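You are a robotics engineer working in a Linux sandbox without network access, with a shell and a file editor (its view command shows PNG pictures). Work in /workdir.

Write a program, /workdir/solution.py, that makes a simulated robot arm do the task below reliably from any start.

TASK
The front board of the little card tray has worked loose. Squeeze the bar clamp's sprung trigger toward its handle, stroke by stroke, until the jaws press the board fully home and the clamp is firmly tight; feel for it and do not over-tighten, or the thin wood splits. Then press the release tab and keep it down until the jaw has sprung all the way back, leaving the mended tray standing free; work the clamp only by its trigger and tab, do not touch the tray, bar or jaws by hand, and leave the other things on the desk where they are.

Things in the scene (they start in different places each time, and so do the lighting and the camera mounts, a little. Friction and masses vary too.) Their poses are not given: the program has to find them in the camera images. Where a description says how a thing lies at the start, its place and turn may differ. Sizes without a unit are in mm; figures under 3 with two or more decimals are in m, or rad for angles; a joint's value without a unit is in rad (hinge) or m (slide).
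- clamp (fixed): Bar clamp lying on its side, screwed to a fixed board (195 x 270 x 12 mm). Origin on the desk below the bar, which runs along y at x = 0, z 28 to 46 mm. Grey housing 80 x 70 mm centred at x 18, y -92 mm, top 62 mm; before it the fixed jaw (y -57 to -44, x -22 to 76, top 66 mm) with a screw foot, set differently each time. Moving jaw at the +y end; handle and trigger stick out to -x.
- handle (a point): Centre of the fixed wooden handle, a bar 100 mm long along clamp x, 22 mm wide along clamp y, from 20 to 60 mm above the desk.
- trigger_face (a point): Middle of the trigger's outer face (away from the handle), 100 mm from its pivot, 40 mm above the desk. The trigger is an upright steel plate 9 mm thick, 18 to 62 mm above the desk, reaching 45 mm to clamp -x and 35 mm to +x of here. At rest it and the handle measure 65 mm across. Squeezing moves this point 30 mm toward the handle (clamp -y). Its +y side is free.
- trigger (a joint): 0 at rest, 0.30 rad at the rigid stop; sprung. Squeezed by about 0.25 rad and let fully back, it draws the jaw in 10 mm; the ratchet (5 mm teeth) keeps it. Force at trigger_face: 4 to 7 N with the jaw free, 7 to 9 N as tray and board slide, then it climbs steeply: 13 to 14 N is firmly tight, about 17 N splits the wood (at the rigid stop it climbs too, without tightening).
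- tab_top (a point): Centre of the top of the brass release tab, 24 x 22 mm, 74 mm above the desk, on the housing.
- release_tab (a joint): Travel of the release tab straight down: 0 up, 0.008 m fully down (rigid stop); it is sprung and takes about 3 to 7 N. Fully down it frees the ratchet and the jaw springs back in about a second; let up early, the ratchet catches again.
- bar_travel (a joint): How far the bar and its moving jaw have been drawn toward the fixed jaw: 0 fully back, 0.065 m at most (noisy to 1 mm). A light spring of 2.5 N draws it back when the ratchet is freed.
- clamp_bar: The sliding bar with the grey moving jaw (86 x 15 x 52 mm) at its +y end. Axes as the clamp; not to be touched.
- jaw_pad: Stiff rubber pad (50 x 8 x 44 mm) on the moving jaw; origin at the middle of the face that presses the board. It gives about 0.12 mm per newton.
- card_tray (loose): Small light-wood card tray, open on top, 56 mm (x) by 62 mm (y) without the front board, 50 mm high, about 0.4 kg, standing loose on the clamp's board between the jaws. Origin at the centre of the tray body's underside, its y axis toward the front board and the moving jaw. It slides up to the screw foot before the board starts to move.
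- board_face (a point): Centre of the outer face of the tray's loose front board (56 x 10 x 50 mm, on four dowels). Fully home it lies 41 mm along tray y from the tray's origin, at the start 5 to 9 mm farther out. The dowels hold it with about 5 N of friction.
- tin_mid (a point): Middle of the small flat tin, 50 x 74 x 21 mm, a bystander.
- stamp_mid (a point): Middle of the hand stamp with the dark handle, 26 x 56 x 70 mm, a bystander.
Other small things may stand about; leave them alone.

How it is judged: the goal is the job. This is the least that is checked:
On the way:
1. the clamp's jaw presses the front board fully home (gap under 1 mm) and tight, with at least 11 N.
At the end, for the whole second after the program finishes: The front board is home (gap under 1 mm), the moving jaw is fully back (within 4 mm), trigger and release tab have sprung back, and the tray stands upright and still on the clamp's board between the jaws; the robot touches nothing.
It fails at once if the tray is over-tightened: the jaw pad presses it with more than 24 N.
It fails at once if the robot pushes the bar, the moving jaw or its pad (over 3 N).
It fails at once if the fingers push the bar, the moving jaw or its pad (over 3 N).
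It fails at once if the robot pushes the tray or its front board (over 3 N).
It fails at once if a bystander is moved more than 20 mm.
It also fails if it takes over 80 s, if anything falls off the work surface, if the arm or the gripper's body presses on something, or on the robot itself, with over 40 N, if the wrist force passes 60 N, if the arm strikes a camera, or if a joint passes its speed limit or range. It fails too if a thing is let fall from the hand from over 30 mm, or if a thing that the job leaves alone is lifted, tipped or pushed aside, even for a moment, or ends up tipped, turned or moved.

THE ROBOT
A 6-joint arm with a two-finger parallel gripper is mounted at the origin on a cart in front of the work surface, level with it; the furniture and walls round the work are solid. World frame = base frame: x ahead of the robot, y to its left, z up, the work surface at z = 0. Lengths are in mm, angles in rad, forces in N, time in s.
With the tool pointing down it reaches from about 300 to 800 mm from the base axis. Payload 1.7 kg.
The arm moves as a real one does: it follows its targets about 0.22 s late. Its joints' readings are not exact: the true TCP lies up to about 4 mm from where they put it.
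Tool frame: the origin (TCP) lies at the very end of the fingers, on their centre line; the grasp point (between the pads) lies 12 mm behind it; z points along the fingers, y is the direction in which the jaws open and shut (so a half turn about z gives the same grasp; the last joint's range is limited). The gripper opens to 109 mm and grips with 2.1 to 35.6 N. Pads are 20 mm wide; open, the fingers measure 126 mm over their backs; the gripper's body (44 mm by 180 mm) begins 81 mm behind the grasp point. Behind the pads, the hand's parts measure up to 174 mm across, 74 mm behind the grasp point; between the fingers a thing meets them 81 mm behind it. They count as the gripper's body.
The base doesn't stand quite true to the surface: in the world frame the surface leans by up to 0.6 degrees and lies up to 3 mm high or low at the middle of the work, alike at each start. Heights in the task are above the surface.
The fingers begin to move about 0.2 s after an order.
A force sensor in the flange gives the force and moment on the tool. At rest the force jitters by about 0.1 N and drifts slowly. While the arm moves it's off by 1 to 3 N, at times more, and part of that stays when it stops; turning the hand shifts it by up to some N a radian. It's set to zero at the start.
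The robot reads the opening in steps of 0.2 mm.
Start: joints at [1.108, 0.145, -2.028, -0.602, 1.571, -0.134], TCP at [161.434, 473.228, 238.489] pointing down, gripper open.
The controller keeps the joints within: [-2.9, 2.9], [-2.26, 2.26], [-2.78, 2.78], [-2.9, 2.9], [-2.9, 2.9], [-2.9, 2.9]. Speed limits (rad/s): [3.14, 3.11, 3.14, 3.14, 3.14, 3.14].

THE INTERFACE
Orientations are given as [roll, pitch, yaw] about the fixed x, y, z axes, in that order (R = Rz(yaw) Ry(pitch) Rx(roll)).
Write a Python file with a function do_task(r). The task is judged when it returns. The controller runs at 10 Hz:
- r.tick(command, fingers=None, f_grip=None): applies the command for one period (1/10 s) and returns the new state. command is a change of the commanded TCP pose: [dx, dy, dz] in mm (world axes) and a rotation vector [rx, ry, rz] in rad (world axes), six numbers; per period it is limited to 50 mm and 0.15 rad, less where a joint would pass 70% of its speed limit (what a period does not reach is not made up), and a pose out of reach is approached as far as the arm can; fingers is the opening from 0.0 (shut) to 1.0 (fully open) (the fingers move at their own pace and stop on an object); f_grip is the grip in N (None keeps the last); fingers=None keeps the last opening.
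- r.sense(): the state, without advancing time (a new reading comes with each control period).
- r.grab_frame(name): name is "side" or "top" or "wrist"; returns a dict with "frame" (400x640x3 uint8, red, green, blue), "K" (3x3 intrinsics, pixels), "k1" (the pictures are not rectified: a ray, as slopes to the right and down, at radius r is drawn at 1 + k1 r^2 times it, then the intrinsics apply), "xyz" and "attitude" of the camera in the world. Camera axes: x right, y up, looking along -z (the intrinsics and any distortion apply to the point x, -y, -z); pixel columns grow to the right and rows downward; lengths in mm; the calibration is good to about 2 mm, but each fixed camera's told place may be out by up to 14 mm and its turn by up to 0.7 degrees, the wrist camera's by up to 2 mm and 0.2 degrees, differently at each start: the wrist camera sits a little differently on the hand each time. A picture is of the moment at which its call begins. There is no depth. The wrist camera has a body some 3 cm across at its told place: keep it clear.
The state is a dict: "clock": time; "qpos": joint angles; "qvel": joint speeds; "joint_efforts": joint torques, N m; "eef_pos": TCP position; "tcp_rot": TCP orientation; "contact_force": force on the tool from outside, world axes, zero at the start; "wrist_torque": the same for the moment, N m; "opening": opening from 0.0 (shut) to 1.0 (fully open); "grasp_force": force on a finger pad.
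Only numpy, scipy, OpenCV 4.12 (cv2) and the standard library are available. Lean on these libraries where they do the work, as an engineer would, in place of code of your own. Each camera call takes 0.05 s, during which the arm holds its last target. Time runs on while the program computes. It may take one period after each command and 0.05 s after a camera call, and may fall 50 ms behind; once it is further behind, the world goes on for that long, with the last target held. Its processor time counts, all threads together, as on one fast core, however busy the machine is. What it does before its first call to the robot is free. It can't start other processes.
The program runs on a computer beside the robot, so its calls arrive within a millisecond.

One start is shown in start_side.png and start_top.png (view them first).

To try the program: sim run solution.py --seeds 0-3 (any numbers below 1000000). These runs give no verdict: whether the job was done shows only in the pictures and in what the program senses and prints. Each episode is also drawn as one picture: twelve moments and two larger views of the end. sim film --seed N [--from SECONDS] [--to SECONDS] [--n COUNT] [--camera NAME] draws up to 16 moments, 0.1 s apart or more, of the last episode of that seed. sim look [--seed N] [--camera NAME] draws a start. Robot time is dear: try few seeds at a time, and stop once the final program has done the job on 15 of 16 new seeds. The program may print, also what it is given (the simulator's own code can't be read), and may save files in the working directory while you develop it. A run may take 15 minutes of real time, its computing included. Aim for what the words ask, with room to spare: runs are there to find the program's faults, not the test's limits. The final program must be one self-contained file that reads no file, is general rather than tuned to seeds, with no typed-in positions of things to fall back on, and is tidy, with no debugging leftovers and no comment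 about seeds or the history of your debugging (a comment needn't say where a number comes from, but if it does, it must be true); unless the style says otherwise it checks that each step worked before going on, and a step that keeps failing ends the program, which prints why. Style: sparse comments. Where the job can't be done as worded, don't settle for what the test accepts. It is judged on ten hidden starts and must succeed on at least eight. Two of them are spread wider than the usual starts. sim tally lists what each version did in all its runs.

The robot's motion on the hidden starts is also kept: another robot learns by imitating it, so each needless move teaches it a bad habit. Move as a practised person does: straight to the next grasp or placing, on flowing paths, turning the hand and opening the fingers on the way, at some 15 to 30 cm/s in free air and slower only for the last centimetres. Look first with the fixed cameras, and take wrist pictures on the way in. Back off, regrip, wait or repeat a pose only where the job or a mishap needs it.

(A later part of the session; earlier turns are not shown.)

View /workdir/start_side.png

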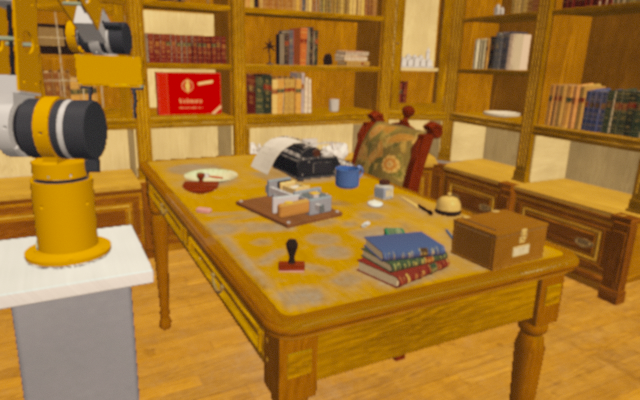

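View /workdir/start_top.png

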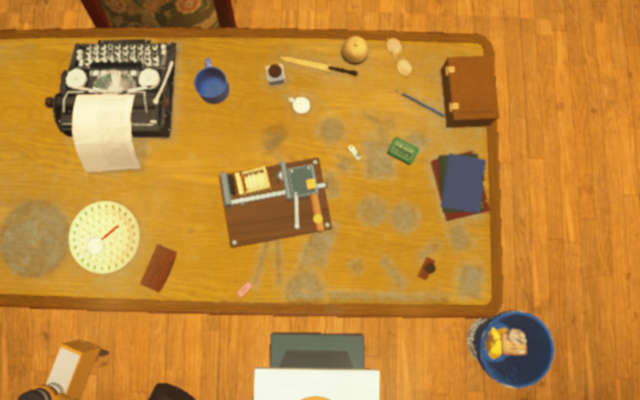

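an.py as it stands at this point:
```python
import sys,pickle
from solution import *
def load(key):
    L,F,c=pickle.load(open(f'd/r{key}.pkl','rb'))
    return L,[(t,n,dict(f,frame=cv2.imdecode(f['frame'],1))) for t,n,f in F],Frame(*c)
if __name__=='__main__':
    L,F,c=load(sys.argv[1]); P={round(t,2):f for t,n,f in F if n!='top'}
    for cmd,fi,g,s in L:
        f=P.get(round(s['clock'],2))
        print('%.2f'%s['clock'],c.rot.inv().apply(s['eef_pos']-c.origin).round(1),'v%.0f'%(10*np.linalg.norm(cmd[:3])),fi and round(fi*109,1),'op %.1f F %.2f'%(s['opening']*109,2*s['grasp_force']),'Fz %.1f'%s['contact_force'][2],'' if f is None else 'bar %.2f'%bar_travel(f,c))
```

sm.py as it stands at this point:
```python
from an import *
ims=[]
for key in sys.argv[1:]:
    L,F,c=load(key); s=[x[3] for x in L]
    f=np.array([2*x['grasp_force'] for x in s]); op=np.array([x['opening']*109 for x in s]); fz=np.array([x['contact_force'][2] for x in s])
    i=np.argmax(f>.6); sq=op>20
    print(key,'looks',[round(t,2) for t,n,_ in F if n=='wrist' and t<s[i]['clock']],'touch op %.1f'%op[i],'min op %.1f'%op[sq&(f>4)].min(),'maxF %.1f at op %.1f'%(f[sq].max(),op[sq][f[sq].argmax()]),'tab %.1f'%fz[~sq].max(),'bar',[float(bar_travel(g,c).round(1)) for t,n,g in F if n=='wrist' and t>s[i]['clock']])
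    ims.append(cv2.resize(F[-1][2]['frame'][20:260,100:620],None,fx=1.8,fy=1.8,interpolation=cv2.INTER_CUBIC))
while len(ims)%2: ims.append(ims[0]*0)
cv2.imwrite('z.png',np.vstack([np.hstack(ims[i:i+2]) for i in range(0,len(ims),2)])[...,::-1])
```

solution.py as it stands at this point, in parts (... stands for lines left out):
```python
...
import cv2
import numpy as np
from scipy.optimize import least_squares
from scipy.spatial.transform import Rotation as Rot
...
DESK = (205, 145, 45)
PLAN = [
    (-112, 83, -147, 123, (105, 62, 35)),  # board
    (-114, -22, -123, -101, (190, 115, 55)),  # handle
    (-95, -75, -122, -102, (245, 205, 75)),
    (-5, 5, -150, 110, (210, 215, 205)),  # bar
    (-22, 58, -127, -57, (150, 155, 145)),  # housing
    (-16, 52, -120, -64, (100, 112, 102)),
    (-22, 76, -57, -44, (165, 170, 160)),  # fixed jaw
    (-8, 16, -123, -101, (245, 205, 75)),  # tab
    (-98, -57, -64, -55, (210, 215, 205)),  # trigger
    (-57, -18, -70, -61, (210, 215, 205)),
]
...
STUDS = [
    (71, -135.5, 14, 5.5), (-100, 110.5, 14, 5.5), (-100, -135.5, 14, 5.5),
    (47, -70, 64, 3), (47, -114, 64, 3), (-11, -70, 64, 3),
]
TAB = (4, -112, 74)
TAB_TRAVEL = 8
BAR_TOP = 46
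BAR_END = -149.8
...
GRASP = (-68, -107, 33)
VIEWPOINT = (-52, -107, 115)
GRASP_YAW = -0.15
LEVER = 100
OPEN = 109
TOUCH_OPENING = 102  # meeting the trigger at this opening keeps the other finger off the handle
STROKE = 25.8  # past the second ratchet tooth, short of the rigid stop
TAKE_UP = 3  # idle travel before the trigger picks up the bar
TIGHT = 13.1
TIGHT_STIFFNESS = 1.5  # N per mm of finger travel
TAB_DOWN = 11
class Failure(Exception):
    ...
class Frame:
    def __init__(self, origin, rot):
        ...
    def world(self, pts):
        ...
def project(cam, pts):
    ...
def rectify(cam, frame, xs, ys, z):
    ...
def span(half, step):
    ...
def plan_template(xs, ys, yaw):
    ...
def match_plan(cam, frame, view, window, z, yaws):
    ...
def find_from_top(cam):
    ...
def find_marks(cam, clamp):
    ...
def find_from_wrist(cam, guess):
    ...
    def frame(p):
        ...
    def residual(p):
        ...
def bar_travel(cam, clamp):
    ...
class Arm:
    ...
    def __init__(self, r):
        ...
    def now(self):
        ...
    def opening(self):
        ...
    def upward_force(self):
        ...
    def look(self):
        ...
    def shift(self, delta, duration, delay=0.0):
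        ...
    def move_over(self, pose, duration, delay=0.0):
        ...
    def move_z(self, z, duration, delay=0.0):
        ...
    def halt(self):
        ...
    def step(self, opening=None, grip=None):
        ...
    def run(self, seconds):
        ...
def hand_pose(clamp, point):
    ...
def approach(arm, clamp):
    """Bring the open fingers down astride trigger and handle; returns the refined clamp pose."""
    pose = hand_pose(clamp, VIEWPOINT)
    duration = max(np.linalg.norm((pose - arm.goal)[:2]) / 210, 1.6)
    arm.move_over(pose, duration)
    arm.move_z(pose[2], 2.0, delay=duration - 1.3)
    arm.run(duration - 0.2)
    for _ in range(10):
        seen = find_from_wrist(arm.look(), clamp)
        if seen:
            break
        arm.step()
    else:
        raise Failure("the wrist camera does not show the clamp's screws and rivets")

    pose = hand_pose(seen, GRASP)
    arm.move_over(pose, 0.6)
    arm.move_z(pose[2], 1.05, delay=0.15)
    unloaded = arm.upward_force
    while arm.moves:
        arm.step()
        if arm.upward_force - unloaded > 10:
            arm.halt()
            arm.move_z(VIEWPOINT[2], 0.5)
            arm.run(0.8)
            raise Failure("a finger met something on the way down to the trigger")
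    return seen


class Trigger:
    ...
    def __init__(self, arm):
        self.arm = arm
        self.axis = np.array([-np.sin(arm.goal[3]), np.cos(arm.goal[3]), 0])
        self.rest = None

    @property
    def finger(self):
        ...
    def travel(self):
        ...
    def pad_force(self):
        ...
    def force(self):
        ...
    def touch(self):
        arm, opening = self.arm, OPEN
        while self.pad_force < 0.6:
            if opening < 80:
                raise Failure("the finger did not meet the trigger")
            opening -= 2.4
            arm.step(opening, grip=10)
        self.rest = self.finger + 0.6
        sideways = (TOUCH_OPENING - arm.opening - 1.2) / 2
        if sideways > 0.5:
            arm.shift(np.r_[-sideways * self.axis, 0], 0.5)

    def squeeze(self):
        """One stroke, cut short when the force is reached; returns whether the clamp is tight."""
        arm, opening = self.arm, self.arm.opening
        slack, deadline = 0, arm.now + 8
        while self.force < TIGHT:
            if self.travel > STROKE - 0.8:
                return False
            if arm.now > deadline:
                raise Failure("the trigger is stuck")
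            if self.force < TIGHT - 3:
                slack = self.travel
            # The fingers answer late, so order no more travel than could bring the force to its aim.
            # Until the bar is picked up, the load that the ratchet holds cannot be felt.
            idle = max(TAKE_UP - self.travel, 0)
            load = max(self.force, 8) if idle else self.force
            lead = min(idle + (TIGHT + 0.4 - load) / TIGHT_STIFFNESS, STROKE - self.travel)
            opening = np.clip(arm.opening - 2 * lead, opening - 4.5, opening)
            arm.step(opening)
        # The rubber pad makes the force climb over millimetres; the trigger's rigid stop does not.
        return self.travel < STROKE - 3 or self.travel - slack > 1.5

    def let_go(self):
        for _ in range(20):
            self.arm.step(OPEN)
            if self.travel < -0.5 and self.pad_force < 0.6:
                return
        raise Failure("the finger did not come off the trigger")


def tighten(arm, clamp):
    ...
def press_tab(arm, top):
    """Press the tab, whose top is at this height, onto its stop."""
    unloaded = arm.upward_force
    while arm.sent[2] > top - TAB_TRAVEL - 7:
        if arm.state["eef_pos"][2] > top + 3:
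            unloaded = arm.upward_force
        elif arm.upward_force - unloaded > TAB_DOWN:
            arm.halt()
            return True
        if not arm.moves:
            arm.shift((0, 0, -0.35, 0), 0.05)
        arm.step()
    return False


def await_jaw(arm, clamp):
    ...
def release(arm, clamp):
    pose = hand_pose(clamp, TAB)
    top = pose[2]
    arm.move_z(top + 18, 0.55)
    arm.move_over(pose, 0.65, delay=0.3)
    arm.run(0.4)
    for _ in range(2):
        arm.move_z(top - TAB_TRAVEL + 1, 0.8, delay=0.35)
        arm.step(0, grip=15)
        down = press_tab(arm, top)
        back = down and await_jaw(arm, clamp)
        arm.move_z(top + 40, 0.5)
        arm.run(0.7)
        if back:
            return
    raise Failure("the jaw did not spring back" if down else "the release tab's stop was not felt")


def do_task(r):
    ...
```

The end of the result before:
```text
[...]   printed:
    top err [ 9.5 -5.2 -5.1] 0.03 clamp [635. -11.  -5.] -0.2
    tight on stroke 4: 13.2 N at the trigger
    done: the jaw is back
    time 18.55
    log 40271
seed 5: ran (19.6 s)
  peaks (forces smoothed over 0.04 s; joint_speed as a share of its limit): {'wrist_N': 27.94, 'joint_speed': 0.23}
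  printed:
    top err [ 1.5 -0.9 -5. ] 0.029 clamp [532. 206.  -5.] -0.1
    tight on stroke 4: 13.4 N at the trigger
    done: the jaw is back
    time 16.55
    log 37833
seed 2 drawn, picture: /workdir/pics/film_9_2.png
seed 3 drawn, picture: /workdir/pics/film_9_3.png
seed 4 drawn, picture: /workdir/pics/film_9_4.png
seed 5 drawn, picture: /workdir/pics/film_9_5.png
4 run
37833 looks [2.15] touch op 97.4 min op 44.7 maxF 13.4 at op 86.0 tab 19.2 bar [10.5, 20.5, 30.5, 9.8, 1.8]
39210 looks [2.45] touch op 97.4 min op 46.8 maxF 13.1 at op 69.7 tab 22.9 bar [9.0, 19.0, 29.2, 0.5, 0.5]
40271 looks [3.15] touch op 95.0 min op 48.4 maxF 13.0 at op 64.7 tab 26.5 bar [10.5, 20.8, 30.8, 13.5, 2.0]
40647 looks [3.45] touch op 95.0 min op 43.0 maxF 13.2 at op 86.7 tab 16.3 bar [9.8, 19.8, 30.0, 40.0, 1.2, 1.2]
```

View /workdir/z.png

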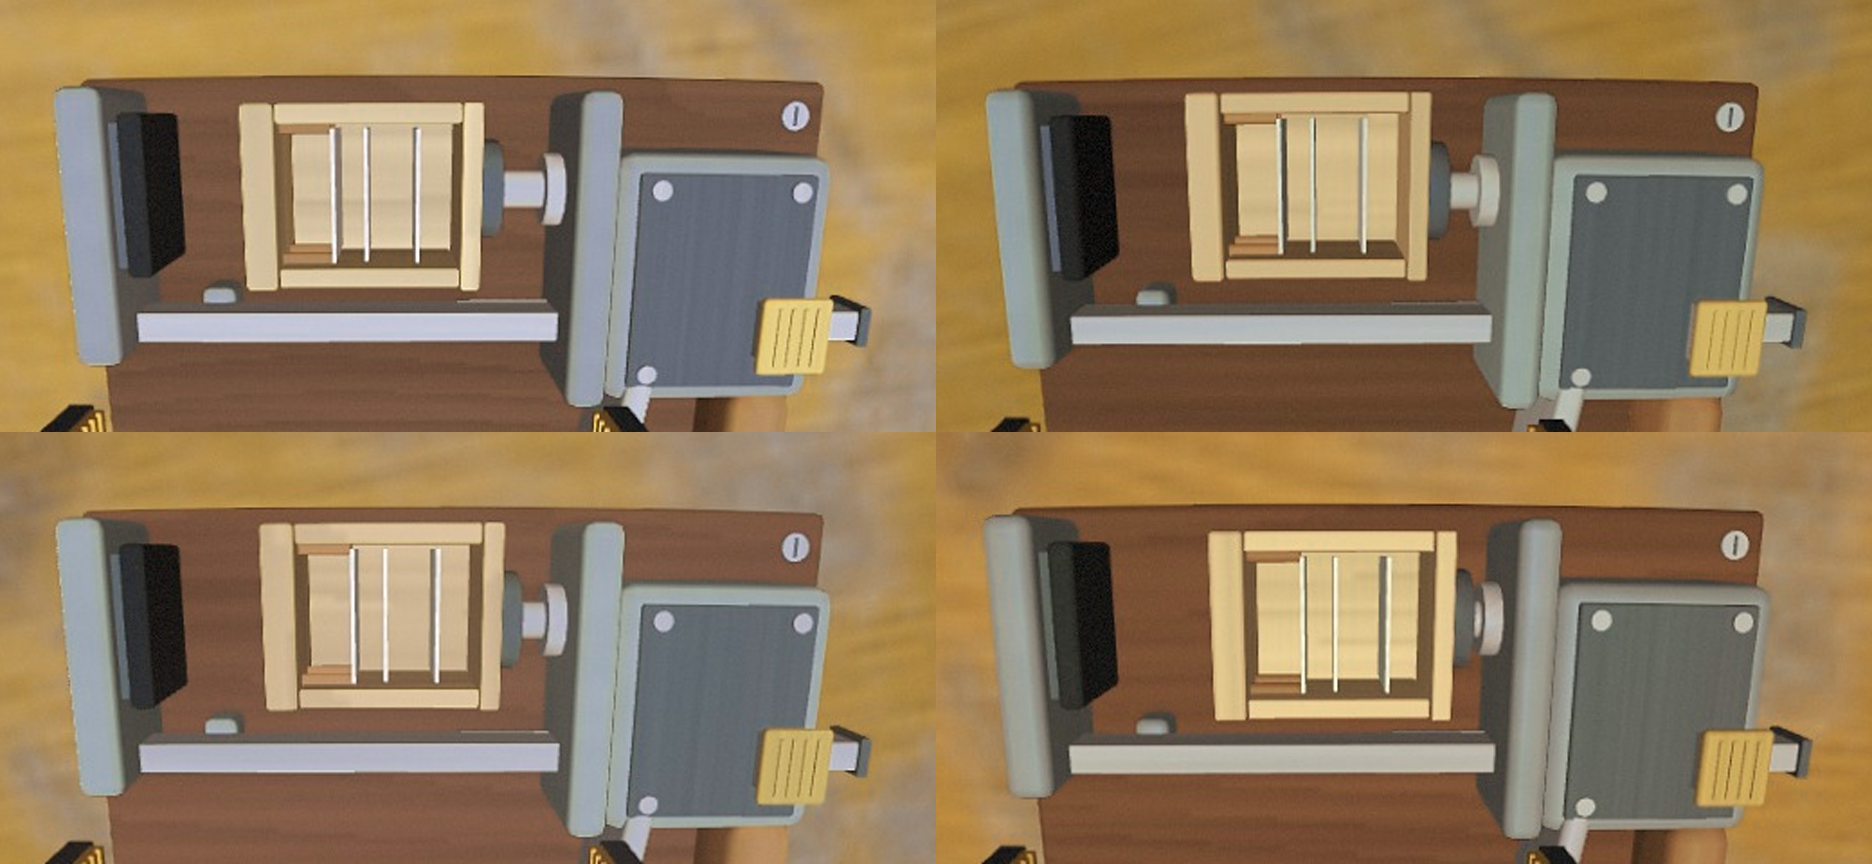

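```bash
cd /workdir; python3 an.py 40271 | sed -n '26,200p'; for k in 37833 39210 40647; do python3 an.py $k | awk '/op 0\.[0-9]/' | head -14; echo; done
```

View /workdir/pics/film_9_4.png

```text
2.65 [-160.5   -9.2  231.3] v232 None op 109.0 F 0.00 Fz 1.5 
2.75 [-143.4  -26.3  225.3] v214 None op 109.0 F 0.00 Fz 0.6 
2.85 [-127.7  -41.9  218.3] v194 None op 109.0 F 0.00 Fz -0.0 
2.95 [-113.5  -56.1  210.5] v172 None op 109.0 F 0.00 Fz 0.8 
3.05 [-101.1  -68.6  202.2] v150 None op 109.0 F 0.00 Fz -1.4 
3.15 [-90.5 -79.2 193.4] v126 None op 109.0 F 0.00 Fz 0.6 bar 0.00
3.30 [-79.1 -90.8 180.3] v149 None op 109.0 F 0.00 Fz 1.1 
3.40 [-72.7 -95.7 172.7] v90 None op 109.0 F 0.00 Fz 1.0 
3.50 [-68.9 -99.1 162.5] v120 None op 109.0 F 0.00 Fz -0.2 
3.60 [ -65.2 -101.6  153.7] v146 None op 109.0 F 0.00 Fz 1.2 
3.70 [ -64.3 -103.3  142.2] v160 None op 109.0 F 0.00 Fz 0.8 
3.80 [ -64.5 -104.7  128.2] v164 None op 109.0 F 0.00 Fz 0.8 
3.90 [ -64.7 -105.7  112.8] v157 None op 109.0 F 0.00 Fz -1.0 
4.00 [ -64.9 -106.3   96.8] v139 None op 109.0 F 0.00 Fz -0.3 
4.10 [ -65.1 -106.6   81.3] v113 None op 109.0 F 0.00 Fz -0.4 
4.20 [ -65.3 -106.7   67.5] v90 None op 109.0 F 0.00 Fz -0.1 
4.30 [ -65.5 -106.8   55.9] v61 None op 109.0 F 0.00 Fz -1.0 
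4.40 [ -66.  -106.8   46.4] v22 None op 109.0 F 0.00 Fz 0.4 
4.50 [ -67.  -106.7   39.6] v0 None op 109.0 F 0.00 Fz -0.3 
4.60 [ -67.4 -106.7   36.3] v0 106.6 op 109.0 F 0.00 Fz -0.0 
4.70 [ -67.3 -106.7   35.4] v0 104.2 op 109.0 F 0.00 Fz 0.4 
4.80 [ -67.3 -106.7   35. ] v0 101.8 op 107.0 F 0.00 Fz 0.6 
4.90 [ -67.4 -106.7   34.7] v0 99.4 op 104.5 F 0.00 Fz 0.3 
5.00 [ -67.6 -106.7   34.4] v0 97.0 op 102.1 F 0.00 Fz 0.4 
5.10 [ -67.7 -106.7   34.1] v0 94.6 op 99.7 F 0.00 Fz 0.1 
5.20 [ -67.8 -106.7   34. ] v0 92.2 op 97.4 F 0.00 Fz 0.3 
5.30 [ -67.8 -106.5   33.9] v0 89.8 op 95.0 F 2.38 Fz 0.1 
5.40 [ -67.8 -106.5   33.9] v3 90.5 op 92.6 F 2.74 Fz 0.9 
5.50 [ -67.8 -106.3   33.9] v7 86.0 op 90.1 F 4.19 Fz 0.2 
5.60 [ -67.8 -106.4   33.9] v9 82.5 op 90.5 F 3.86 Fz -0.4 
5.70 [ -67.9 -106.6   33.9] v7 82.5 op 86.7 F 4.26 Fz -0.8 
5.80 [ -68.  -107.2   33.9] v3 78.0 op 83.2 F 5.57 Fz -1.1 
5.90 [ -68.  -107.8   33.9] v0 73.5 op 82.7 F 5.71 Fz -0.0 
6.00 [ -68.  -108.1   33.9] v0 72.3 op 78.7 F 5.72 Fz -1.4 
6.10 [ -68.  -108.3   33.9] v0 68.4 op 74.4 F 4.50 Fz -2.6 
6.20 [ -68.  -108.5   33.9] v0 63.9 op 72.6 F 4.60 Fz -2.7 
6.30 [ -67.9 -108.5   33.9] v0 60.8 op 69.0 F 5.02 Fz -1.3 
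6.40 [ -67.9 -108.4   34. ] v0 57.8 op 64.7 F 5.76 Fz -1.5 
6.50 [ -67.8 -108.4   34.1] v0 54.5 op 61.4 F 5.86 Fz -1.3 
6.60 [ -67.8 -108.4   34.1] v0 51.3 op 58.4 F 6.04 Fz -0.8 
6.70 [ -67.7 -108.4   34.1] v0 48.6 op 55.1 F 4.39 Fz -0.3 
6.80 [ -67.7 -108.4   34.2] v0 48.3 op 51.8 F 4.84 Fz 0.4 
6.90 [ -67.7 -108.4   34.2] v0 48.2 op 49.1 F 5.09 Fz 0.2 
7.00 [ -67.7 -108.3   34.2] v0 109.0 op 48.4 F 5.45 Fz -0.1 
7.10 [ -67.7 -108.3   34.2] v0 109.0 op 48.4 F 5.50 Fz 0.3 
7.20 [ -68.1 -108.4   33.9] v0 109.0 op 58.1 F 3.64 Fz 3.1 
7.30 [ -68.5 -109.    33.6] v0 109.0 op 73.0 F 2.39 Fz 1.4 
7.40 [ -68.6 -109.3   33.6] v0 109.0 op 88.8 F 2.11 Fz 0.8 
7.50 [ -68.7 -109.8   33.6] v0 109.0 op 103.8 F 0.00 Fz -0.3 
7.60 [ -68.6 -110.2   33.6] v0 109.0 op 108.3 F 0.00 Fz -0.5 bar 10.50
7.75 [ -68.7 -110.2   33.6] v0 103.8 op 109.0 F 0.00 Fz -0.9 
7.85 [ -68.7 -110.2   33.6] v0 99.3 op 109.0 F 0.00 Fz -0.7 
7.95 [ -68.7 -110.2   33.6] v0 94.8 op 104.7 F 0.00 Fz -1.0 
8.05 [ -68.7 -110.1   33.6] v0 90.4 op 100.2 F 3.12 Fz -1.5 
8.15 [ -68.7 -110.    33.6] v0 90.1 op 95.7 F 4.21 Fz -1.4 
8.25 [ -68.7 -109.9   33.6] v0 85.6 op 91.2 F 5.35 Fz -1.9 
8.35 [ -68.7 -109.9   33.5] v0 81.1 op 90.3 F 5.59 Fz -2.4 
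8.45 [ -68.7 -109.8   33.5] v0 79.8 op 86.3 F 5.60 Fz -3.7 
8.55 [ -68.6 -109.8   33.6] v0 75.8 op 82.0 F 5.60 Fz -4.8 
8.65 [ -68.6 -109.8   33.6] v0 71.5 op 80.1 F 5.89 Fz -4.8 
8.75 [ -68.6 -109.8   33.6] v0 70.0 op 76.4 F 4.26 Fz -3.1 
8.85 [ -68.5 -109.7   33.7] v0 65.5 op 72.3 F 5.04 Fz -2.2 
8.95 [ -68.5 -109.7   33.7] v0 61.1 op 70.4 F 6.14 Fz -2.0 
9.05 [ -68.5 -109.6   33.7] v0 60.7 op 66.2 F 6.33 Fz -1.6 
9.15 [ -68.4 -109.5   33.7] v0 56.8 op 61.9 F 6.48 Fz -0.7 
9.25 [ -68.4 -109.5   33.7] v0 52.7 op 60.8 F 6.53 Fz -0.4 
9.35 [ -68.4 -109.4   33.7] v0 51.7 op 57.6 F 6.62 Fz -0.1 
9.45 [ -68.5 -109.5   33.7] v0 50.5 op 53.4 F 5.34 Fz 0.6 
9.55 [ -68.4 -109.5   33.7] v0 50.5 op 52.0 F 5.46 Fz 0.4 
9.65 [ -68.4 -109.5   33.7] v0 109.0 op 50.8 F 5.80 Fz 0.4 
9.75 [ -68.5 -109.5   33.7] v0 109.0 op 50.6 F 5.82 Fz 0.7 
9.85 [ -68.7 -109.6   33.5] v0 109.0 op 60.3 F 3.60 Fz 0.9 
9.95 [ -68.8 -109.8   33.5] v0 109.0 op 75.4 F 2.35 Fz 0.1 
10.05 [ -68.8 -109.9   33.5] v0 109.0 op 91.0 F 2.00 Fz 0.3 
10.15 [ -68.8 -110.2   33.5] v0 109.0 op 105.2 F 0.00 Fz 0.5 bar 20.75
10.30 [ -68.8 -110.2   33.5] v0 100.7 op 108.9 F 0.00 Fz 0.6 
10.40 [ -68.8 -110.3   33.6] v0 96.2 op 109.0 F 0.00 Fz 0.8 
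10.50 [ -68.8 -110.1   33.5] v0 91.7 op 102.4 F 2.88 Fz -1.2 
10.60 [ -68.8 -110.    33.5] v0 90.2 op 97.2 F 4.44 Fz 0.6 
10.70 [ -68.8 -109.9   33.4] v0 85.7 op 92.6 F 5.23 Fz -0.0 
10.80 [ -68.8 -109.8   33.4] v0 81.5 op 90.5 F 5.97 Fz -1.1 
10.90 [ -68.8 -109.7   33.4] v0 80.5 op 86.5 F 6.09 Fz -2.2 
11.00 [ -68.8 -109.7   33.5] v0 76.7 op 82.3 F 6.12 Fz -3.7 
11.10 [ -68.7 -109.7   33.5] v0 72.5 op 80.8 F 6.37 Fz -3.4 
11.20 [ -68.7 -109.7   33.5] v0 71.3 op 77.3 F 5.09 Fz -2.3 
11.30 [ -68.7 -109.7   33.5] v0 66.8 op 73.3 F 5.02 Fz -1.0 
11.40 [ -68.7 -109.7   33.5] v0 62.3 op 71.6 F 5.50 Fz -1.2 
11.50 [ -68.6 -109.4   33.6] v0 61.0 op 67.6 F 8.24 Fz -2.2 
11.60 [ -68.6 -109.2   33.6] v0 60.8 op 63.3 F 8.29 Fz -1.6 
11.70 [ -68.6 -109.2   33.6] v0 56.5 op 61.4 F 8.37 Fz -2.2 
11.80 [ -68.6 -109.2   33.6] v0 54.7 op 60.8 F 8.49 Fz -1.0 
11.90 [ -68.6 -109.1   33.6] v0 54.4 op 57.2 F 8.67 Fz -0.8 
12.00 [ -68.6 -109.2   33.6] v0 51.1 op 55.1 F 6.66 Fz 0.6 
12.10 [ -68.5 -109.2   33.6] v0 50.1 op 54.6 F 7.37 Fz -0.1 
12.20 [ -68.6 -109.2   33.6] v0 50.0 op 51.7 F 7.29 Fz 0.4 
12.30 [ -68.6 -109.2   33.6] v0 50.0 op 50.4 F 7.42 Fz 0.2 
12.40 [ -68.6 -109.2   33.6] v0 109.0 op 50.1 F 7.43 Fz 0.2 
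12.50 [ -68.6 -109.2   33.6] v0 109.0 op 50.1 F 7.52 Fz 1.0 
12.60 [ -68.9 -109.6   33.4] v0 109.0 op 59.8 F 3.71 Fz 1.9 
12.70 [ -69.1 -109.8   33.2] v0 109.0 op 74.9 F 2.36 Fz 1.4 
12.80 [ -69.1 -109.9   33.2] v0 109.0 op 90.5 F 1.97 Fz 0.7 
12.90 [ -69.1 -110.2   33.2] v0 109.0 op 105.1 F 0.00 Fz 0.2 bar 30.75
13.05 [ -69.1 -110.2   33.2] v0 100.6 op 108.9 F 0.00 Fz 0.7 
13.15 [ -69.2 -110.2   33.2] v0 96.1 op 109.0 F 0.00 Fz 0.4 
13.25 [ -69.1 -110.1   33.2] v0 91.6 op 102.3 F 3.00 Fz -1.0 
13.35 [ -69.1 -110.    33.2] v0 90.2 op 97.1 F 4.74 Fz -0.2 
13.45 [ -69.1 -109.7   33.1] v0 85.7 op 92.4 F 6.89 Fz -2.7 
13.55 [ -69.1 -109.6   33.1] v0 83.6 op 90.5 F 7.75 Fz -3.7 
13.65 [ -69.1 -109.5   33.1] v0 82.8 op 86.5 F 8.07 Fz -5.0 
13.75 [ -69.1 -109.5   33.2] v0 79.3 op 84.1 F 8.01 Fz -5.5 
13.85 [ -69.1 -109.5   33.1] v0 76.8 op 83.0 F 8.14 Fz -5.9 
13.95 [ -69.  -109.4   33.2] v0 75.9 op 79.9 F 8.10 Fz -6.0 
14.05 [ -69.  -109.4   33.2] v0 72.8 op 77.3 F 7.55 Fz -4.8 
14.15 [ -69.  -109.5   33.2] v0 69.5 op 76.1 F 7.02 Fz -4.0 
14.25 [ -69.  -109.4   33.2] v0 67.5 op 73.3 F 7.72 Fz -4.2 
14.35 [ -68.9 -109.2   33.3] v0 65.7 op 70.0 F 9.63 Fz -4.6 
14.45 [ -68.9 -109.    33.3] v0 65.0 op 68.0 F 10.82 Fz -5.1 
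14.55 [ -68.8 -108.8   33.3] v0 64.6 op 66.2 F 12.15 Fz -5.8 
14.65 [ -68.8 -108.7   33.3] v0 64.6 op 65.4 F 12.61 Fz -5.2 
14.75 [ -68.8 -108.6   33.3] v0 64.4 op 64.8 F 12.92 Fz -5.9 
14.85 [ -68.8 -108.6   33.3] v0 None op 64.8 F 12.94 Fz -5.8 
14.95 [ -68.8 -108.6   33.3] v0 None op 64.7 F 13.03 Fz -6.1 
15.05 [ -68.8 -108.6   33.3] v0 109.0 op 64.7 F 13.03 Fz -6.5 
15.15 [ -68.8 -108.6   33.3] v0 109.0 op 64.7 F 13.03 Fz -6.1 
15.25 [ -69.1 -109.1   33.2] v0 109.0 op 74.4 F 6.23 Fz 2.6 
15.35 [ -69.1 -109.9   33.2] v0 109.0 op 89.3 F 2.06 Fz 0.5 
15.45 [ -69.1 -110.1   33.2] v0 109.0 op 104.4 F 0.00 Fz 1.0 
15.55 [ -69.1 -110.2   33.2] v0 109.0 op 108.3 F 0.00 Fz 0.3 
15.65 [ -69.1 -110.2   33.2] v51 None op 108.9 F 0.00 Fz 0.2 
15.75 [ -70.1 -110.1   33. ] v125 None op 109.0 F 0.00 Fz -0.2 
15.85 [ -70.2 -110.1   38.7] v157 None op 109.0 F 0.00 Fz -0.2 
15.95 [ -69.4 -110.1   51. ] v154 None op 109.0 F 0.00 Fz -1.5 
16.05 [ -69.3 -110.    64. ] v150 0.0 op 109.0 F 0.00 Fz -1.2 
16.15 [ -63.2 -110.7   77.1] v158 None op 109.0 F 0.00 Fz 1.1 
16.25 [ -52.  -111.9   86.2] v165 None op 99.3 F 0.00 Fz -1.2 
16.35 [ -37.4 -113.2   93. ] v141 None op 84.2 F 0.00 Fz 0.0 
16.45 [ -22.8 -113.8   95. ] v88 None op 68.6 F 0.00 Fz 0.2 
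16.55 [ -10.8 -114.3   94.3] v37 None op 52.9 F 0.00 Fz -0.2 
16.65 [  -3.2 -114.5   92.1] v44 None op 37.1 F 0.00 Fz -0.1 
16.75 [   0.6 -113.8   88.2] v47 None op 21.5 F 0.00 Fz 0.3 
16.85 [   0.9 -112.7   82.2] v44 None op 5.9 F 0.00 Fz 0.6 
16.95 [   1.7 -112.    77.3] v35 None op 0.7 F 0.01 Fz 1.1 
17.05 [   2.7 -111.9   73.8] v20 None op 0.5 F 5.16 Fz 5.8 
17.15 [   3.1 -111.9   70.8] v3 None op 0.5 F 4.65 Fz 5.2 
17.25 [   3.5 -111.9   69.1] v4 None op 0.5 F 11.21 Fz 12.0 
17.35 [   3.8 -111.8   69. ] v4 None op 0.5 F 18.69 Fz 19.2 bar 13.50
17.50 [   4.  -111.8   69. ] v0 None op 0.5 F 24.20 Fz 24.5 bar 2.00
17.65 [   4.  -111.8   69. ] v0 None op 0.5 F 25.54 Fz 25.8 
17.75 [   4.  -111.9   69. ] v0 None op 0.5 F 25.83 Fz 26.3 
17.85 [   4.  -111.8   69. ] v0 None op 0.5 F 25.94 Fz 26.5 
17.95 [   4.  -111.8   69. ] v50 None op 0.5 F 25.97 Fz 26.5 
18.05 [   4.1 -111.8   69.1] v118 None op 0.5 F 16.86 Fz 17.5 
18.15 [   4.2 -111.8   71.9] v141 None op 0.5 F 3.43 Fz 2.9 
18.25 [   3.8 -111.5   81. ] v118 None op 0.5 F 0.00 Fz -1.6 
18.35 [   4.3 -111.4   94.8] v50 None op 0.5 F 0.00 Fz -1.0 
18.45 [   5.2 -111.5  107. ] v0 None op 0.5 F 0.00 Fz 0.6 
18.55 [   5.1 -111.4  112.8] v0 None op 0.5 F 0.00 Fz 0.1 
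18.65 [   4.3 -111.3  113.6] v0 None op 0.5 F 0.00 Fz -0.2 
18.75 [   3.8 -111.3  113.5] v0 None op 0.5 F 0.00 Fz -0.1 
18.85 [   3.8 -111.3  113.8] v0 None op 0.5 F 0.00 Fz -0.4 
18.95 [   3.9 -111.3  114.2] v0 None op 0.5 F 0.00 Fz 0.1 
19.05 [   4.  -111.3  114.5] v0 None op 0.5 F 0.00 Fz -0.1 
19.15 [   3.9 -111.   114.6] v61 109.0 op 0.5 F 0.00 Fz -0.1 
19.25 [   3.7 -108.9  115.3] v160 None op 0.5 F 0.00 Fz -0.3 
19.35 [   3.1 -101.7  117.7] v222 None op 10.2 F 0.00 Fz 0.9 
19.45 [  2.4 -87.6 122.6] v250 None op 25.1 F 0.00 Fz -0.6 
19.55 [  1.7 -67.9 128.6] v245 None op 40.9 F 0.00 Fz -0.4 
19.65 [  0.5 -45.3 133.4] v213 None op 56.5 F 0.00 Fz -0.1 
19.75 [ -1.1 -22.7 135.9] v150 None op 72.3 F 0.00 Fz 0.1 
19.85 [ -2.7  -3.  137.3] v57 None op 88.1 F 0.00 Fz -0.5 
19.95 [ -3.6  10.7 138.8] v0 None op 103.5 F 0.00 Fz -0.7 
20.05 [ -4.   17.4 139.3] v0 None op 108.3 F 0.00 Fz -0.1 
20.15 [ -4.5  19.5 138. ] v0 None op 108.9 F 0.00 Fz 0.3 
20.25 [ -4.9  20.2 136.8] v0 None op 109.0 F 0.00 Fz 0.6 bar 3.00
14.95 [   2.  -111.9   77.2] v35 None op 0.7 F 0.00 Fz 0.8 
15.05 [   2.9 -111.7   73.7] v20 None op 0.5 F 6.60 Fz 7.8 
15.15 [   3.2 -111.7   70.7] v3 None op 0.5 F 4.44 Fz 4.7 
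15.25 [   3.4 -111.7   68.8] v4 None op 0.5 F 4.91 Fz 5.8 
15.35 [   3.9 -111.6   68.3] v4 None op 0.5 F 12.65 Fz 12.5 bar 9.75
15.50 [   4.1 -111.5   68.2] v0 None op 0.5 F 18.96 Fz 19.2 bar 1.75
15.65 [   4.3 -111.5   68.3] v0 None op 0.5 F 14.68 Fz 14.8 
15.75 [   4.4 -111.5   68.2] v0 None op 0.5 F 17.78 Fz 17.9 
15.85 [   4.4 -111.5   68.3] v0 None op 0.5 F 17.79 Fz 18.0 
15.95 [   4.4 -111.5   68.3] v50 None op 0.5 F 17.79 Fz 17.9 
16.05 [   4.5 -111.5   68.5] v118 None op 0.5 F 4.78 Fz 4.4 
16.15 [   4.3 -111.5   72.3] v141 None op 0.5 F 2.94 Fz 2.6 
16.25 [   3.9 -111.6   81.9] v118 None op 0.5 F 0.00 Fz -0.9 
16.35 [   4.5 -111.4   94.5] v50 None op 0.5 F 0.00 Fz 0.3 

16.05 [   1.9 -111.8   77.2] v35 None op 0.7 F 0.00 Fz 0.7 
16.15 [   2.7 -111.7   73.5] v20 None op 0.5 F 1.70 Fz 1.5 
16.25 [   3.3 -111.7   70.8] v3 None op 0.5 F 6.02 Fz 5.7 
16.35 [   3.4 -111.7   68.8] v4 None op 0.5 F 4.56 Fz 4.9 
16.45 [   3.6 -111.6   68. ] v4 None op 0.5 F 4.80 Fz 4.7 
16.55 [   3.9 -111.6   67.7] v4 None op 0.5 F 4.91 Fz 5.3 
16.65 [   4.  -111.6   67.4] v4 None op 0.5 F 5.03 Fz 5.4 
16.75 [   4.2 -111.5   67.2] v4 None op 0.5 F 11.26 Fz 11.4 
16.85 [   4.3 -111.5   67.2] v4 None op 0.5 F 15.02 Fz 15.2 bar 0.50
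17.00 [   4.5 -111.5   67.1] v0 None op 0.5 F 20.97 Fz 20.9 bar 0.50
17.15 [   4.6 -111.5   67.2] v0 None op 0.5 F 22.48 Fz 22.3 
17.25 [   4.6 -111.5   67.1] v0 None op 0.5 F 22.79 Fz 22.5 
17.35 [   4.6 -111.5   67.2] v0 None op 0.5 F 22.91 Fz 22.9 
17.45 [   4.6 -111.5   67.1] v51 None op 0.5 F 22.94 Fz 22.8 

19.50 [   2.  -111.9   77.6] v35 None op 0.7 F 0.00 Fz -1.2 
19.60 [   2.9 -111.7   73.8] v20 None op 0.5 F 0.46 Fz -0.6 
19.70 [   3.5 -111.8   70.9] v3 None op 0.5 F 4.95 Fz 5.3 
19.80 [   3.8 -111.8   69.4] v3 None op 0.5 F 5.19 Fz 4.6 
19.90 [   4.1 -111.8   68.6] v3 None op 0.5 F 4.05 Fz 4.4 
20.00 [   4.2 -111.8   68. ] v4 None op 0.5 F 4.24 Fz 4.9 
20.10 [   4.2 -111.8   67.5] v4 None op 0.5 F 4.39 Fz 3.8 
20.20 [   4.3 -111.8   67.1] v4 None op 0.5 F 4.54 Fz 4.4 
20.30 [   4.3 -111.8   66.7] v4 None op 0.5 F 4.68 Fz 4.3 
20.40 [   4.3 -111.8   66.4] v4 None op 0.5 F 4.82 Fz 4.3 
20.50 [   4.3 -111.8   66. ] v4 None op 0.5 F 4.95 Fz 4.0 
20.60 [   4.4 -111.8   65.7] v4 None op 0.5 F 6.23 Fz 5.7 
20.70 [   4.5 -111.9   65.6] v4 None op 0.5 F 9.43 Fz 9.1 
20.80 [   4.6 -111.9   65.6] v4 None op 0.5 F 12.22 Fz 11.7 bar 1.25
```

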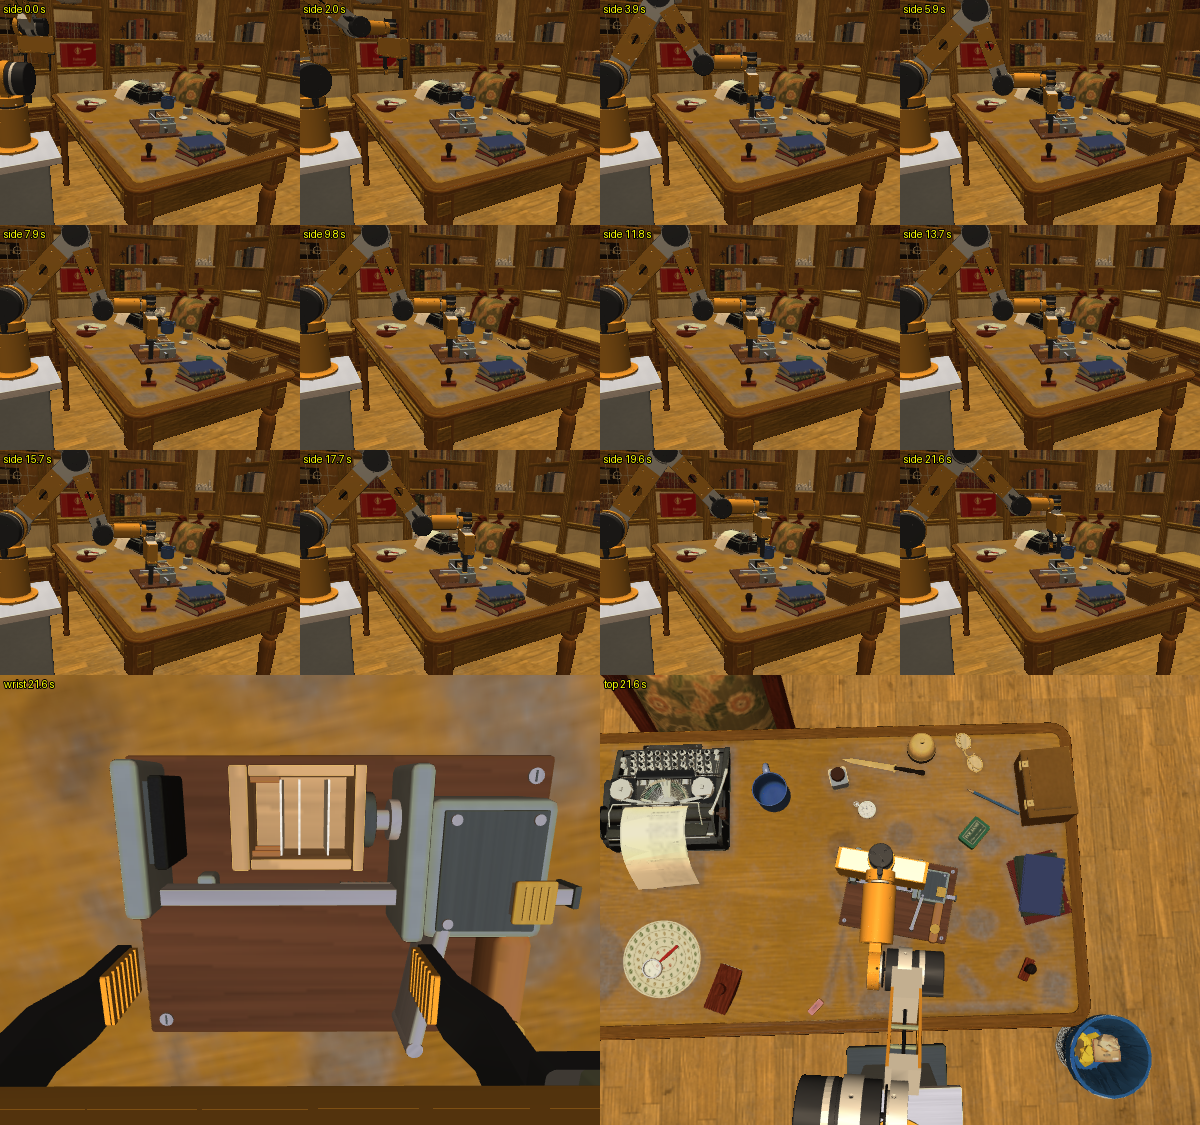

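```bash
cd /workdir; cat > ed2.py <<'E'
s=open('solution.py').read()
def rep(a,b):
    global s
    assert s.count(a)==1,a
    s=s.replace(a,b)
rep('''        self.rest = None
''','''        self.rest = None
        self.order = OPEN
''')
rep('''        arm, opening = self.arm, OPEN
''','''        arm = self.arm
''')
rep('if opening < 80','if self.order < 80')
rep('''            opening -= 2.4
            arm.step(opening, grip=10)''','''            self.order -= 2.4
            arm.step(self.order, grip=10)''')
rep('''        arm, opening = self.arm, self.arm.opening
''','''        arm = self.arm
''')
rep('''            opening = np.clip(arm.opening - 2 * lead, opening - 4.5, opening)
            arm.step(opening)''','''            self.order = np.clip(arm.opening - 2 * lead, self.order - 4.5, self.order - 0.1)
            arm.step(self.order)''')
rep('''                raise Failure("the trigger is stuck")''','''                self.let_go()
                raise Failure("the trigger is stuck")''')
rep('''        for _ in range(20):
            self.arm.step(OPEN)''','''        self.order = OPEN
        for _ in range(20):
            self.arm.step(self.order)''')
rep('''            arm.halt()
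            return True''','''            arm.halt()
            arm.shift((0, 0, 0.5, 0), 0.05)  # takes back what the lagging arm has yet to follow
            arm.step()
            return True''')
rep('top - TAB_TRAVEL + 1, 0.8','top - TAB_TRAVEL + 3, 0.75')
open('solution.py','w').write(s)
E
python3 ed2.py; (cat solution.py; echo EXTRA=0; cat log.py) > run.py; rm d/r*.pkl; sim run run.py --seeds 100-105 | grep -v drawn; python3 sm.py $(ls -tr d/r*.pkl | sed 's/d\/r//;s/.pkl//')
```

View /workdir/z.png

```text
seed 100: ran (23.85 s)
  peaks (forces smoothed over 0.04 s; joint_speed as a share of its limit): {'wrist_N': 22.97, 'joint_speed': 0.26}
  printed:
    top err [ 5.8 21.  -4.8] 0.004 clamp [565.  60.  -5.] -0.22
    tight on stroke 5: 13.4 N at the trigger
    done: the jaw is back
    time 20.8
    log 37346
seed 101: ran (24.95 s)
  peaks (forces smoothed over 0.04 s; joint_speed as a share of its limit): {'wrist_N': 22.59, 'joint_speed': 0.29}
  printed:
    top err [-1.3  5.4 -3.3] 0.01 clamp [487.  -4.  -3.] 0.06
    tight on stroke 5: 13.5 N at the trigger
    done: the jaw is back
    time 21.9
    log 37793
seed 102: ran (22.3 s)
  peaks (forces smoothed over 0.04 s; joint_speed as a share of its limit): {'wrist_N': 20.31, 'joint_speed': 0.23}
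  printed:
    top err [-15.6 -10.7  -5.3] 0.012 clamp [592. 103.  -5.] -0.09
    tight on stroke 4: 13.4 N at the trigger
    done: the jaw is back
    time 19.25
    log 41222
seed 103: ran (23.1 s)
  peaks (forces smoothed over 0.04 s; joint_speed as a share of its limit): {'wrist_N': 19.32, 'joint_speed': 0.28}
  printed:
    top err [ -2.2 -24.   -4.1] 0.017 clamp [474.  15.  -4.] 0.19
    tight on stroke 4: 13.2 N at the trigger
    done: the jaw is back
    time 20.05
    log 38647
seed 104: ran (21.5 s)
  peaks (forces smoothed over 0.04 s; joint_speed as a share of its limit): {'wrist_N': 22.08, 'joint_speed': 0.25}
  printed:
    top err [15.5 -4.7 -3.9] 0.001 clamp [531. 149.  -4.] -0.17
    tight on stroke 4: 13.3 N at the trigger
    done: the jaw is back
    time 18.45
    log 37667
seed 105: ran (22.8 s)
  peaks (forces smoothed over 0.04 s; joint_speed as a share of its limit): {'wrist_N': 23.48, 'joint_speed': 0.21}
  printed:
    top err [-13.  -21.8  -3.2] 0.017 clamp [598. 209.  -3.] 0.02
    tight on stroke 4: 13.9 N at the trigger
    done: the jaw is back
    time 19.75
    log 39530
6 run
41222 looks [2.75] touch op 95.0 min op 46.1 maxF 13.0 at op 49.4 tab 15.6 bar [9.5, 19.5, 29.8, 1.2, 1.2]
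38647 looks [2.85] touch op 99.8 min op 45.2 maxF 13.0 at op 54.6 tab 14.8 bar [9.2, 19.2, 29.5, 0.8, 0.8]
37793 looks [3.05] touch op 97.4 min op 45.2 maxF 13.5 at op 88.2 tab 17.9 bar [9.5, 19.5, 29.5, 39.2, 1.0, 1.0]
37346 looks [2.85] touch op 97.4 min op 45.9 maxF 13.4 at op 87.4 tab 17.9 bar [8.8, 19.0, 29.2, 39.2, 0.0, 0.0]
37667 looks [2.25] touch op 95.0 min op 42.6 maxF 13.3 at op 78.5 tab 16.2 bar [10.2, 20.2, 30.5, 1.8, 1.8]
39530 looks [2.45] touch op 99.8 min op 48.7 maxF 13.5 at op 48.9 tab 16.9 bar [9.5, 19.5, 29.5, 1.0, 1.0]
```

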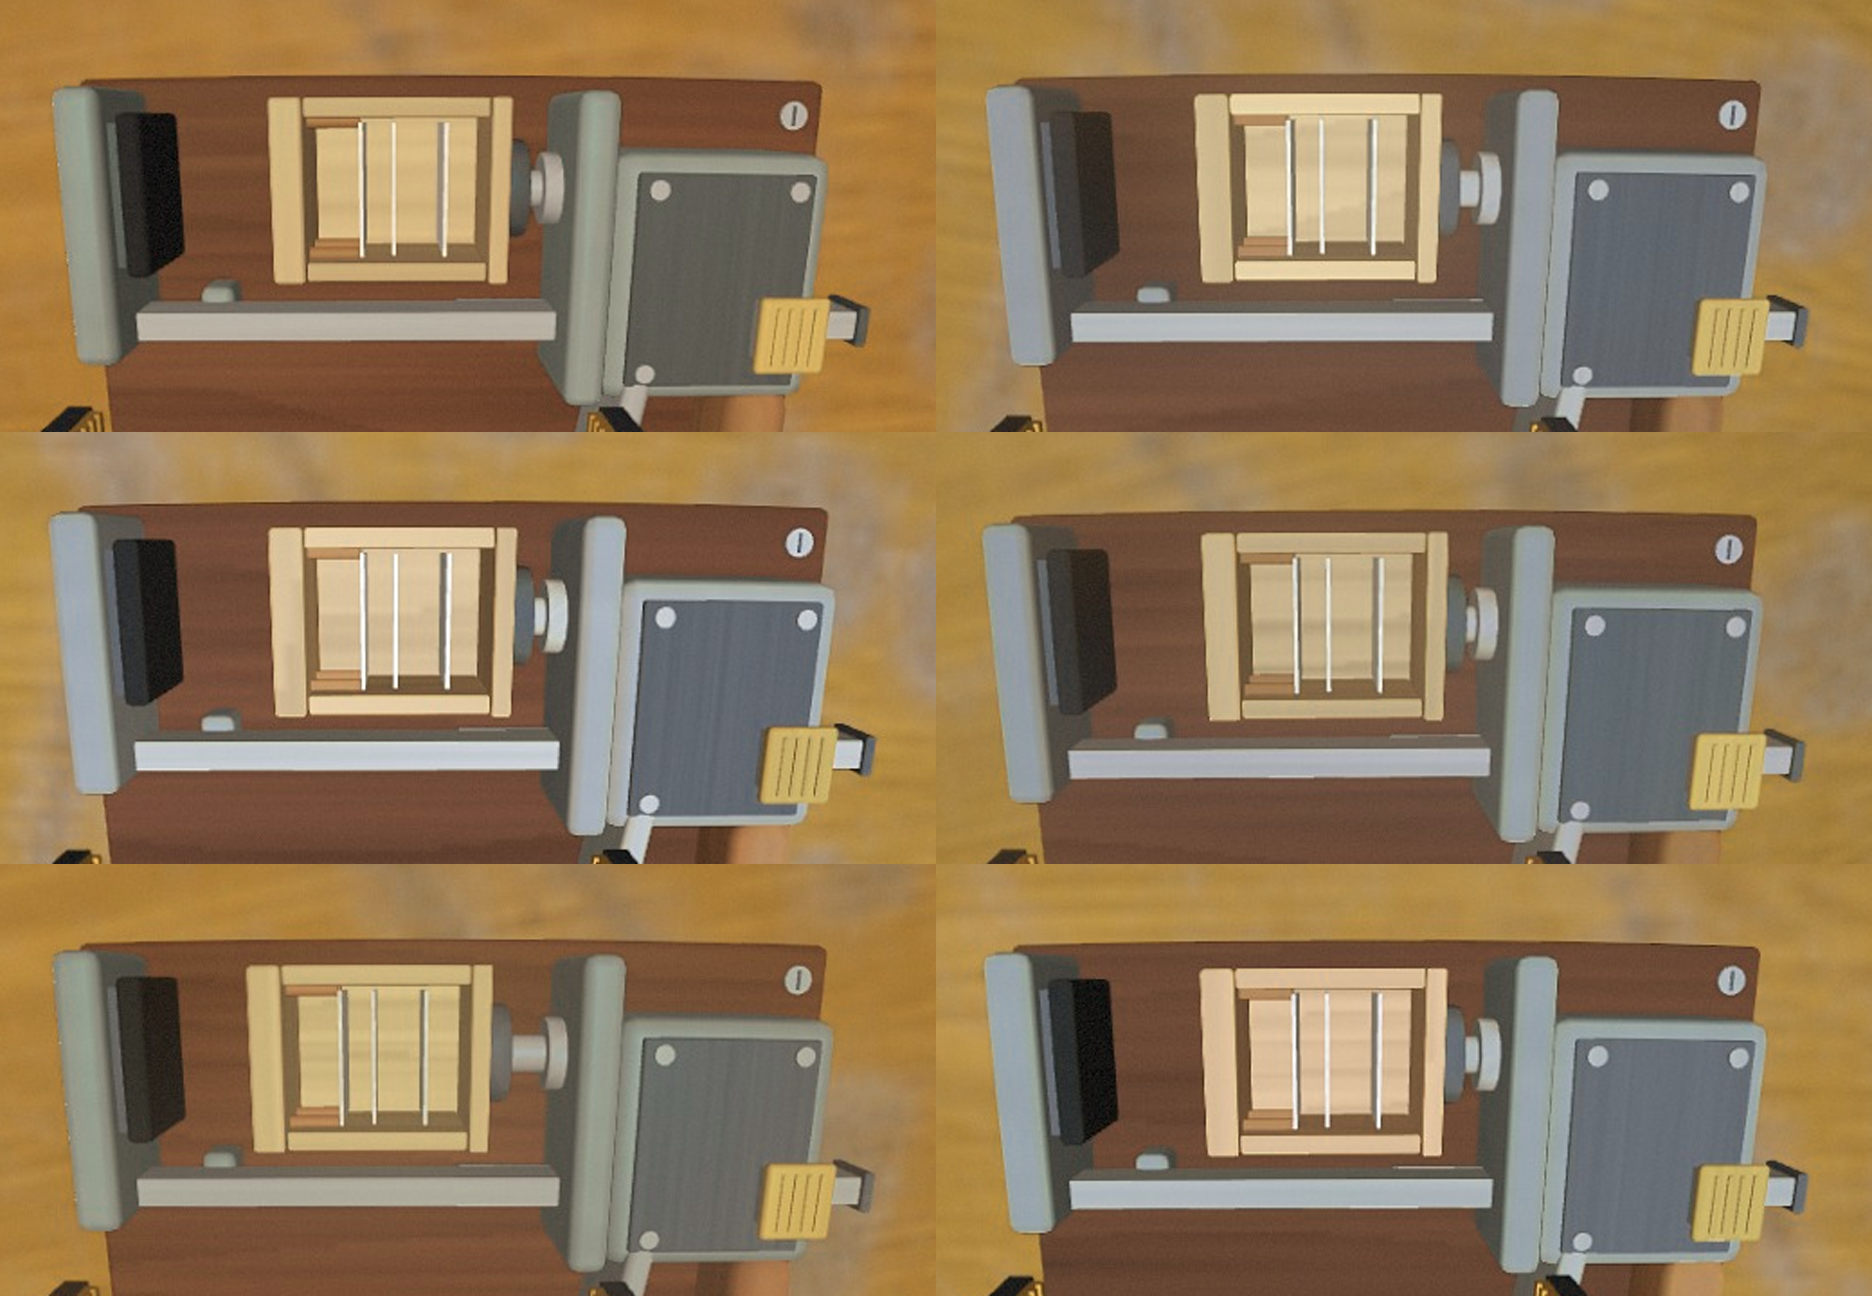

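```bash
cd /workdir; cat > fs.py <<'E'
from an import *
for key in sys.argv[1:]:
    L,F,c=load(key); s=[x[3] for x in L]; y=c.yaw-.15; ax=np.array([-np.sin(y),np.cos(y),0])
    f=np.array([2*x['grasp_force'] for x in s]); op=np.array([x['opening']*109 for x in s]); p=np.array([x['eef_pos']@ax for x in s])+op/2
    i=np.argmax(f>.6); tr=p[i]+.6-p; m=(f>.6)&(op>20); st=np.where(m[1:]&~m[:-1])[0]+1
    print(key)
    for k in st[-2:]:
        e=k+np.argmin(m[k:]); print('  ',' '.join('%.1f:%.1f'%(a,b) for a,b in zip(tr[k:e],f[k:e])))
E
python3 fs.py 41222 39530 37793 37346 37667
```

```text
41222
   1.1:3.6 3.3:4.2 5.3:6.3 6.2:6.3 8.2:6.4 9.7:6.5 10.7:6.6 12.5:5.2 14.2:5.3 15.1:6.1 17.0:6.6 19.0:6.7 19.7:6.8 21.1:7.0 22.9:7.1 23.7:7.5 24.9:7.6 25.5:7.9 25.7:7.9 25.8:8.0 21.0:4.5 13.9:2.4 6.2:2.2
   1.1:3.7 3.3:4.7 5.2:7.8 6.0:8.1 8.0:8.1 8.7:8.3 9.4:8.2 11.1:8.2 12.0:6.6 12.8:7.1 14.3:7.1 16.1:8.2 16.7:8.3 18.1:8.3 19.1:8.5 19.8:8.5 21.0:9.0 21.9:10.0 22.6:8.3 23.4:10.9 23.7:11.2 24.9:12.8 25.2:13.0 25.2:13.0 25.2:13.0 25.2:13.0 21.5:3.7 14.3:2.4 6.4:2.2
39530
   0.8:2.5 2.9:4.4 5.0:5.1 6.1:6.3 6.4:6.3 8.2:6.4 10.5:6.5 11.0:6.7 12.7:5.3 14.7:5.3 15.4:5.8 17.3:6.6 19.4:6.8 20.2:6.8 21.4:7.0 23.4:5.8 24.3:6.4 25.3:7.6 25.6:7.6 25.7:7.6 21.1:3.7 13.6:2.4 5.9:2.2
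   0.8:2.5 2.8:4.4 4.9:6.9 6.0:8.0 6.2:8.1 8.1:8.0 9.2:8.2 9.6:8.2 11.3:8.2 12.6:6.4 13.0:7.0 14.5:7.0 16.6:8.1 17.1:8.2 18.3:8.4 19.8:8.5 20.2:8.7 21.2:9.8 22.3:11.2 22.7:11.7 23.0:11.9 23.4:11.5 23.6:10.4 23.7:10.9 24.3:12.5 25.0:13.4 25.1:13.5 25.1:13.5 25.2:13.5 25.2:13.5 21.3:3.6 14.1:2.3 6.3:2.5
37793
   0.7:2.2 2.7:4.5 4.7:7.0 5.9:8.1 6.1:8.2 8.0:8.3 9.2:8.4 9.4:8.4 11.0:8.4 12.2:7.8 12.6:7.0 14.1:7.0 15.6:7.2 16.5:8.2 17.9:8.2 19.2:8.3 19.6:8.5 20.8:8.4 22.1:9.0 22.6:9.6 23.7:10.0 24.5:10.9 24.6:11.1 25.2:11.9 25.4:12.1 25.5:12.1 21.9:3.5 14.8:2.3 7.0:1.9
   0.6:2.2 2.3:8.4 4.1:11.5 5.1:13.0 5.4:13.3 5.5:13.4 5.6:13.5 5.6:13.5 5.6:13.5 1.5:2.6
37346
   1.1:2.9 3.2:4.2 5.3:5.8 6.1:7.4 8.1:8.0 9.8:8.2 10.1:8.2 11.4:8.5 12.9:7.2 13.4:7.1 14.5:7.1 16.4:8.1 17.4:8.3 18.3:8.3 19.5:8.4 20.5:8.5 21.4:8.6 22.5:8.7 23.4:8.3 24.2:9.5 25.0:10.4 25.4:10.7 25.5:10.8 21.3:3.8 14.0:2.4 6.2:2.1
   1.1:3.1 2.9:8.1 4.9:10.9 5.6:11.8 5.9:12.2 6.2:12.5 6.5:13.0 6.6:13.2 6.7:13.2 6.8:13.4 6.8:13.4 6.8:13.4 2.2:4.0
37667
   0.5:2.3 2.6:4.3 4.8:5.2 6.2:6.2 6.4:6.2 8.3:6.3 10.6:6.5 11.0:7.4 12.6:6.9 14.7:7.1 15.0:7.0 16.6:8.1 18.4:8.2 19.0:8.3 19.8:8.4 21.4:8.5 22.1:8.6 22.9:6.3 24.4:7.3 25.1:7.5 25.6:7.5 25.8:7.4 21.1:3.6 13.7:2.5 6.0:2.2
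   0.5:2.4 2.6:4.2 4.7:6.9 6.1:8.0 6.3:8.0 8.1:10.0 9.2:11.3 9.5:11.7 10.1:12.3 10.4:12.7 10.5:12.8 10.5:13.1 10.6:13.2 10.8:13.3 10.8:13.3 10.8:13.3 6.1:5.4
```

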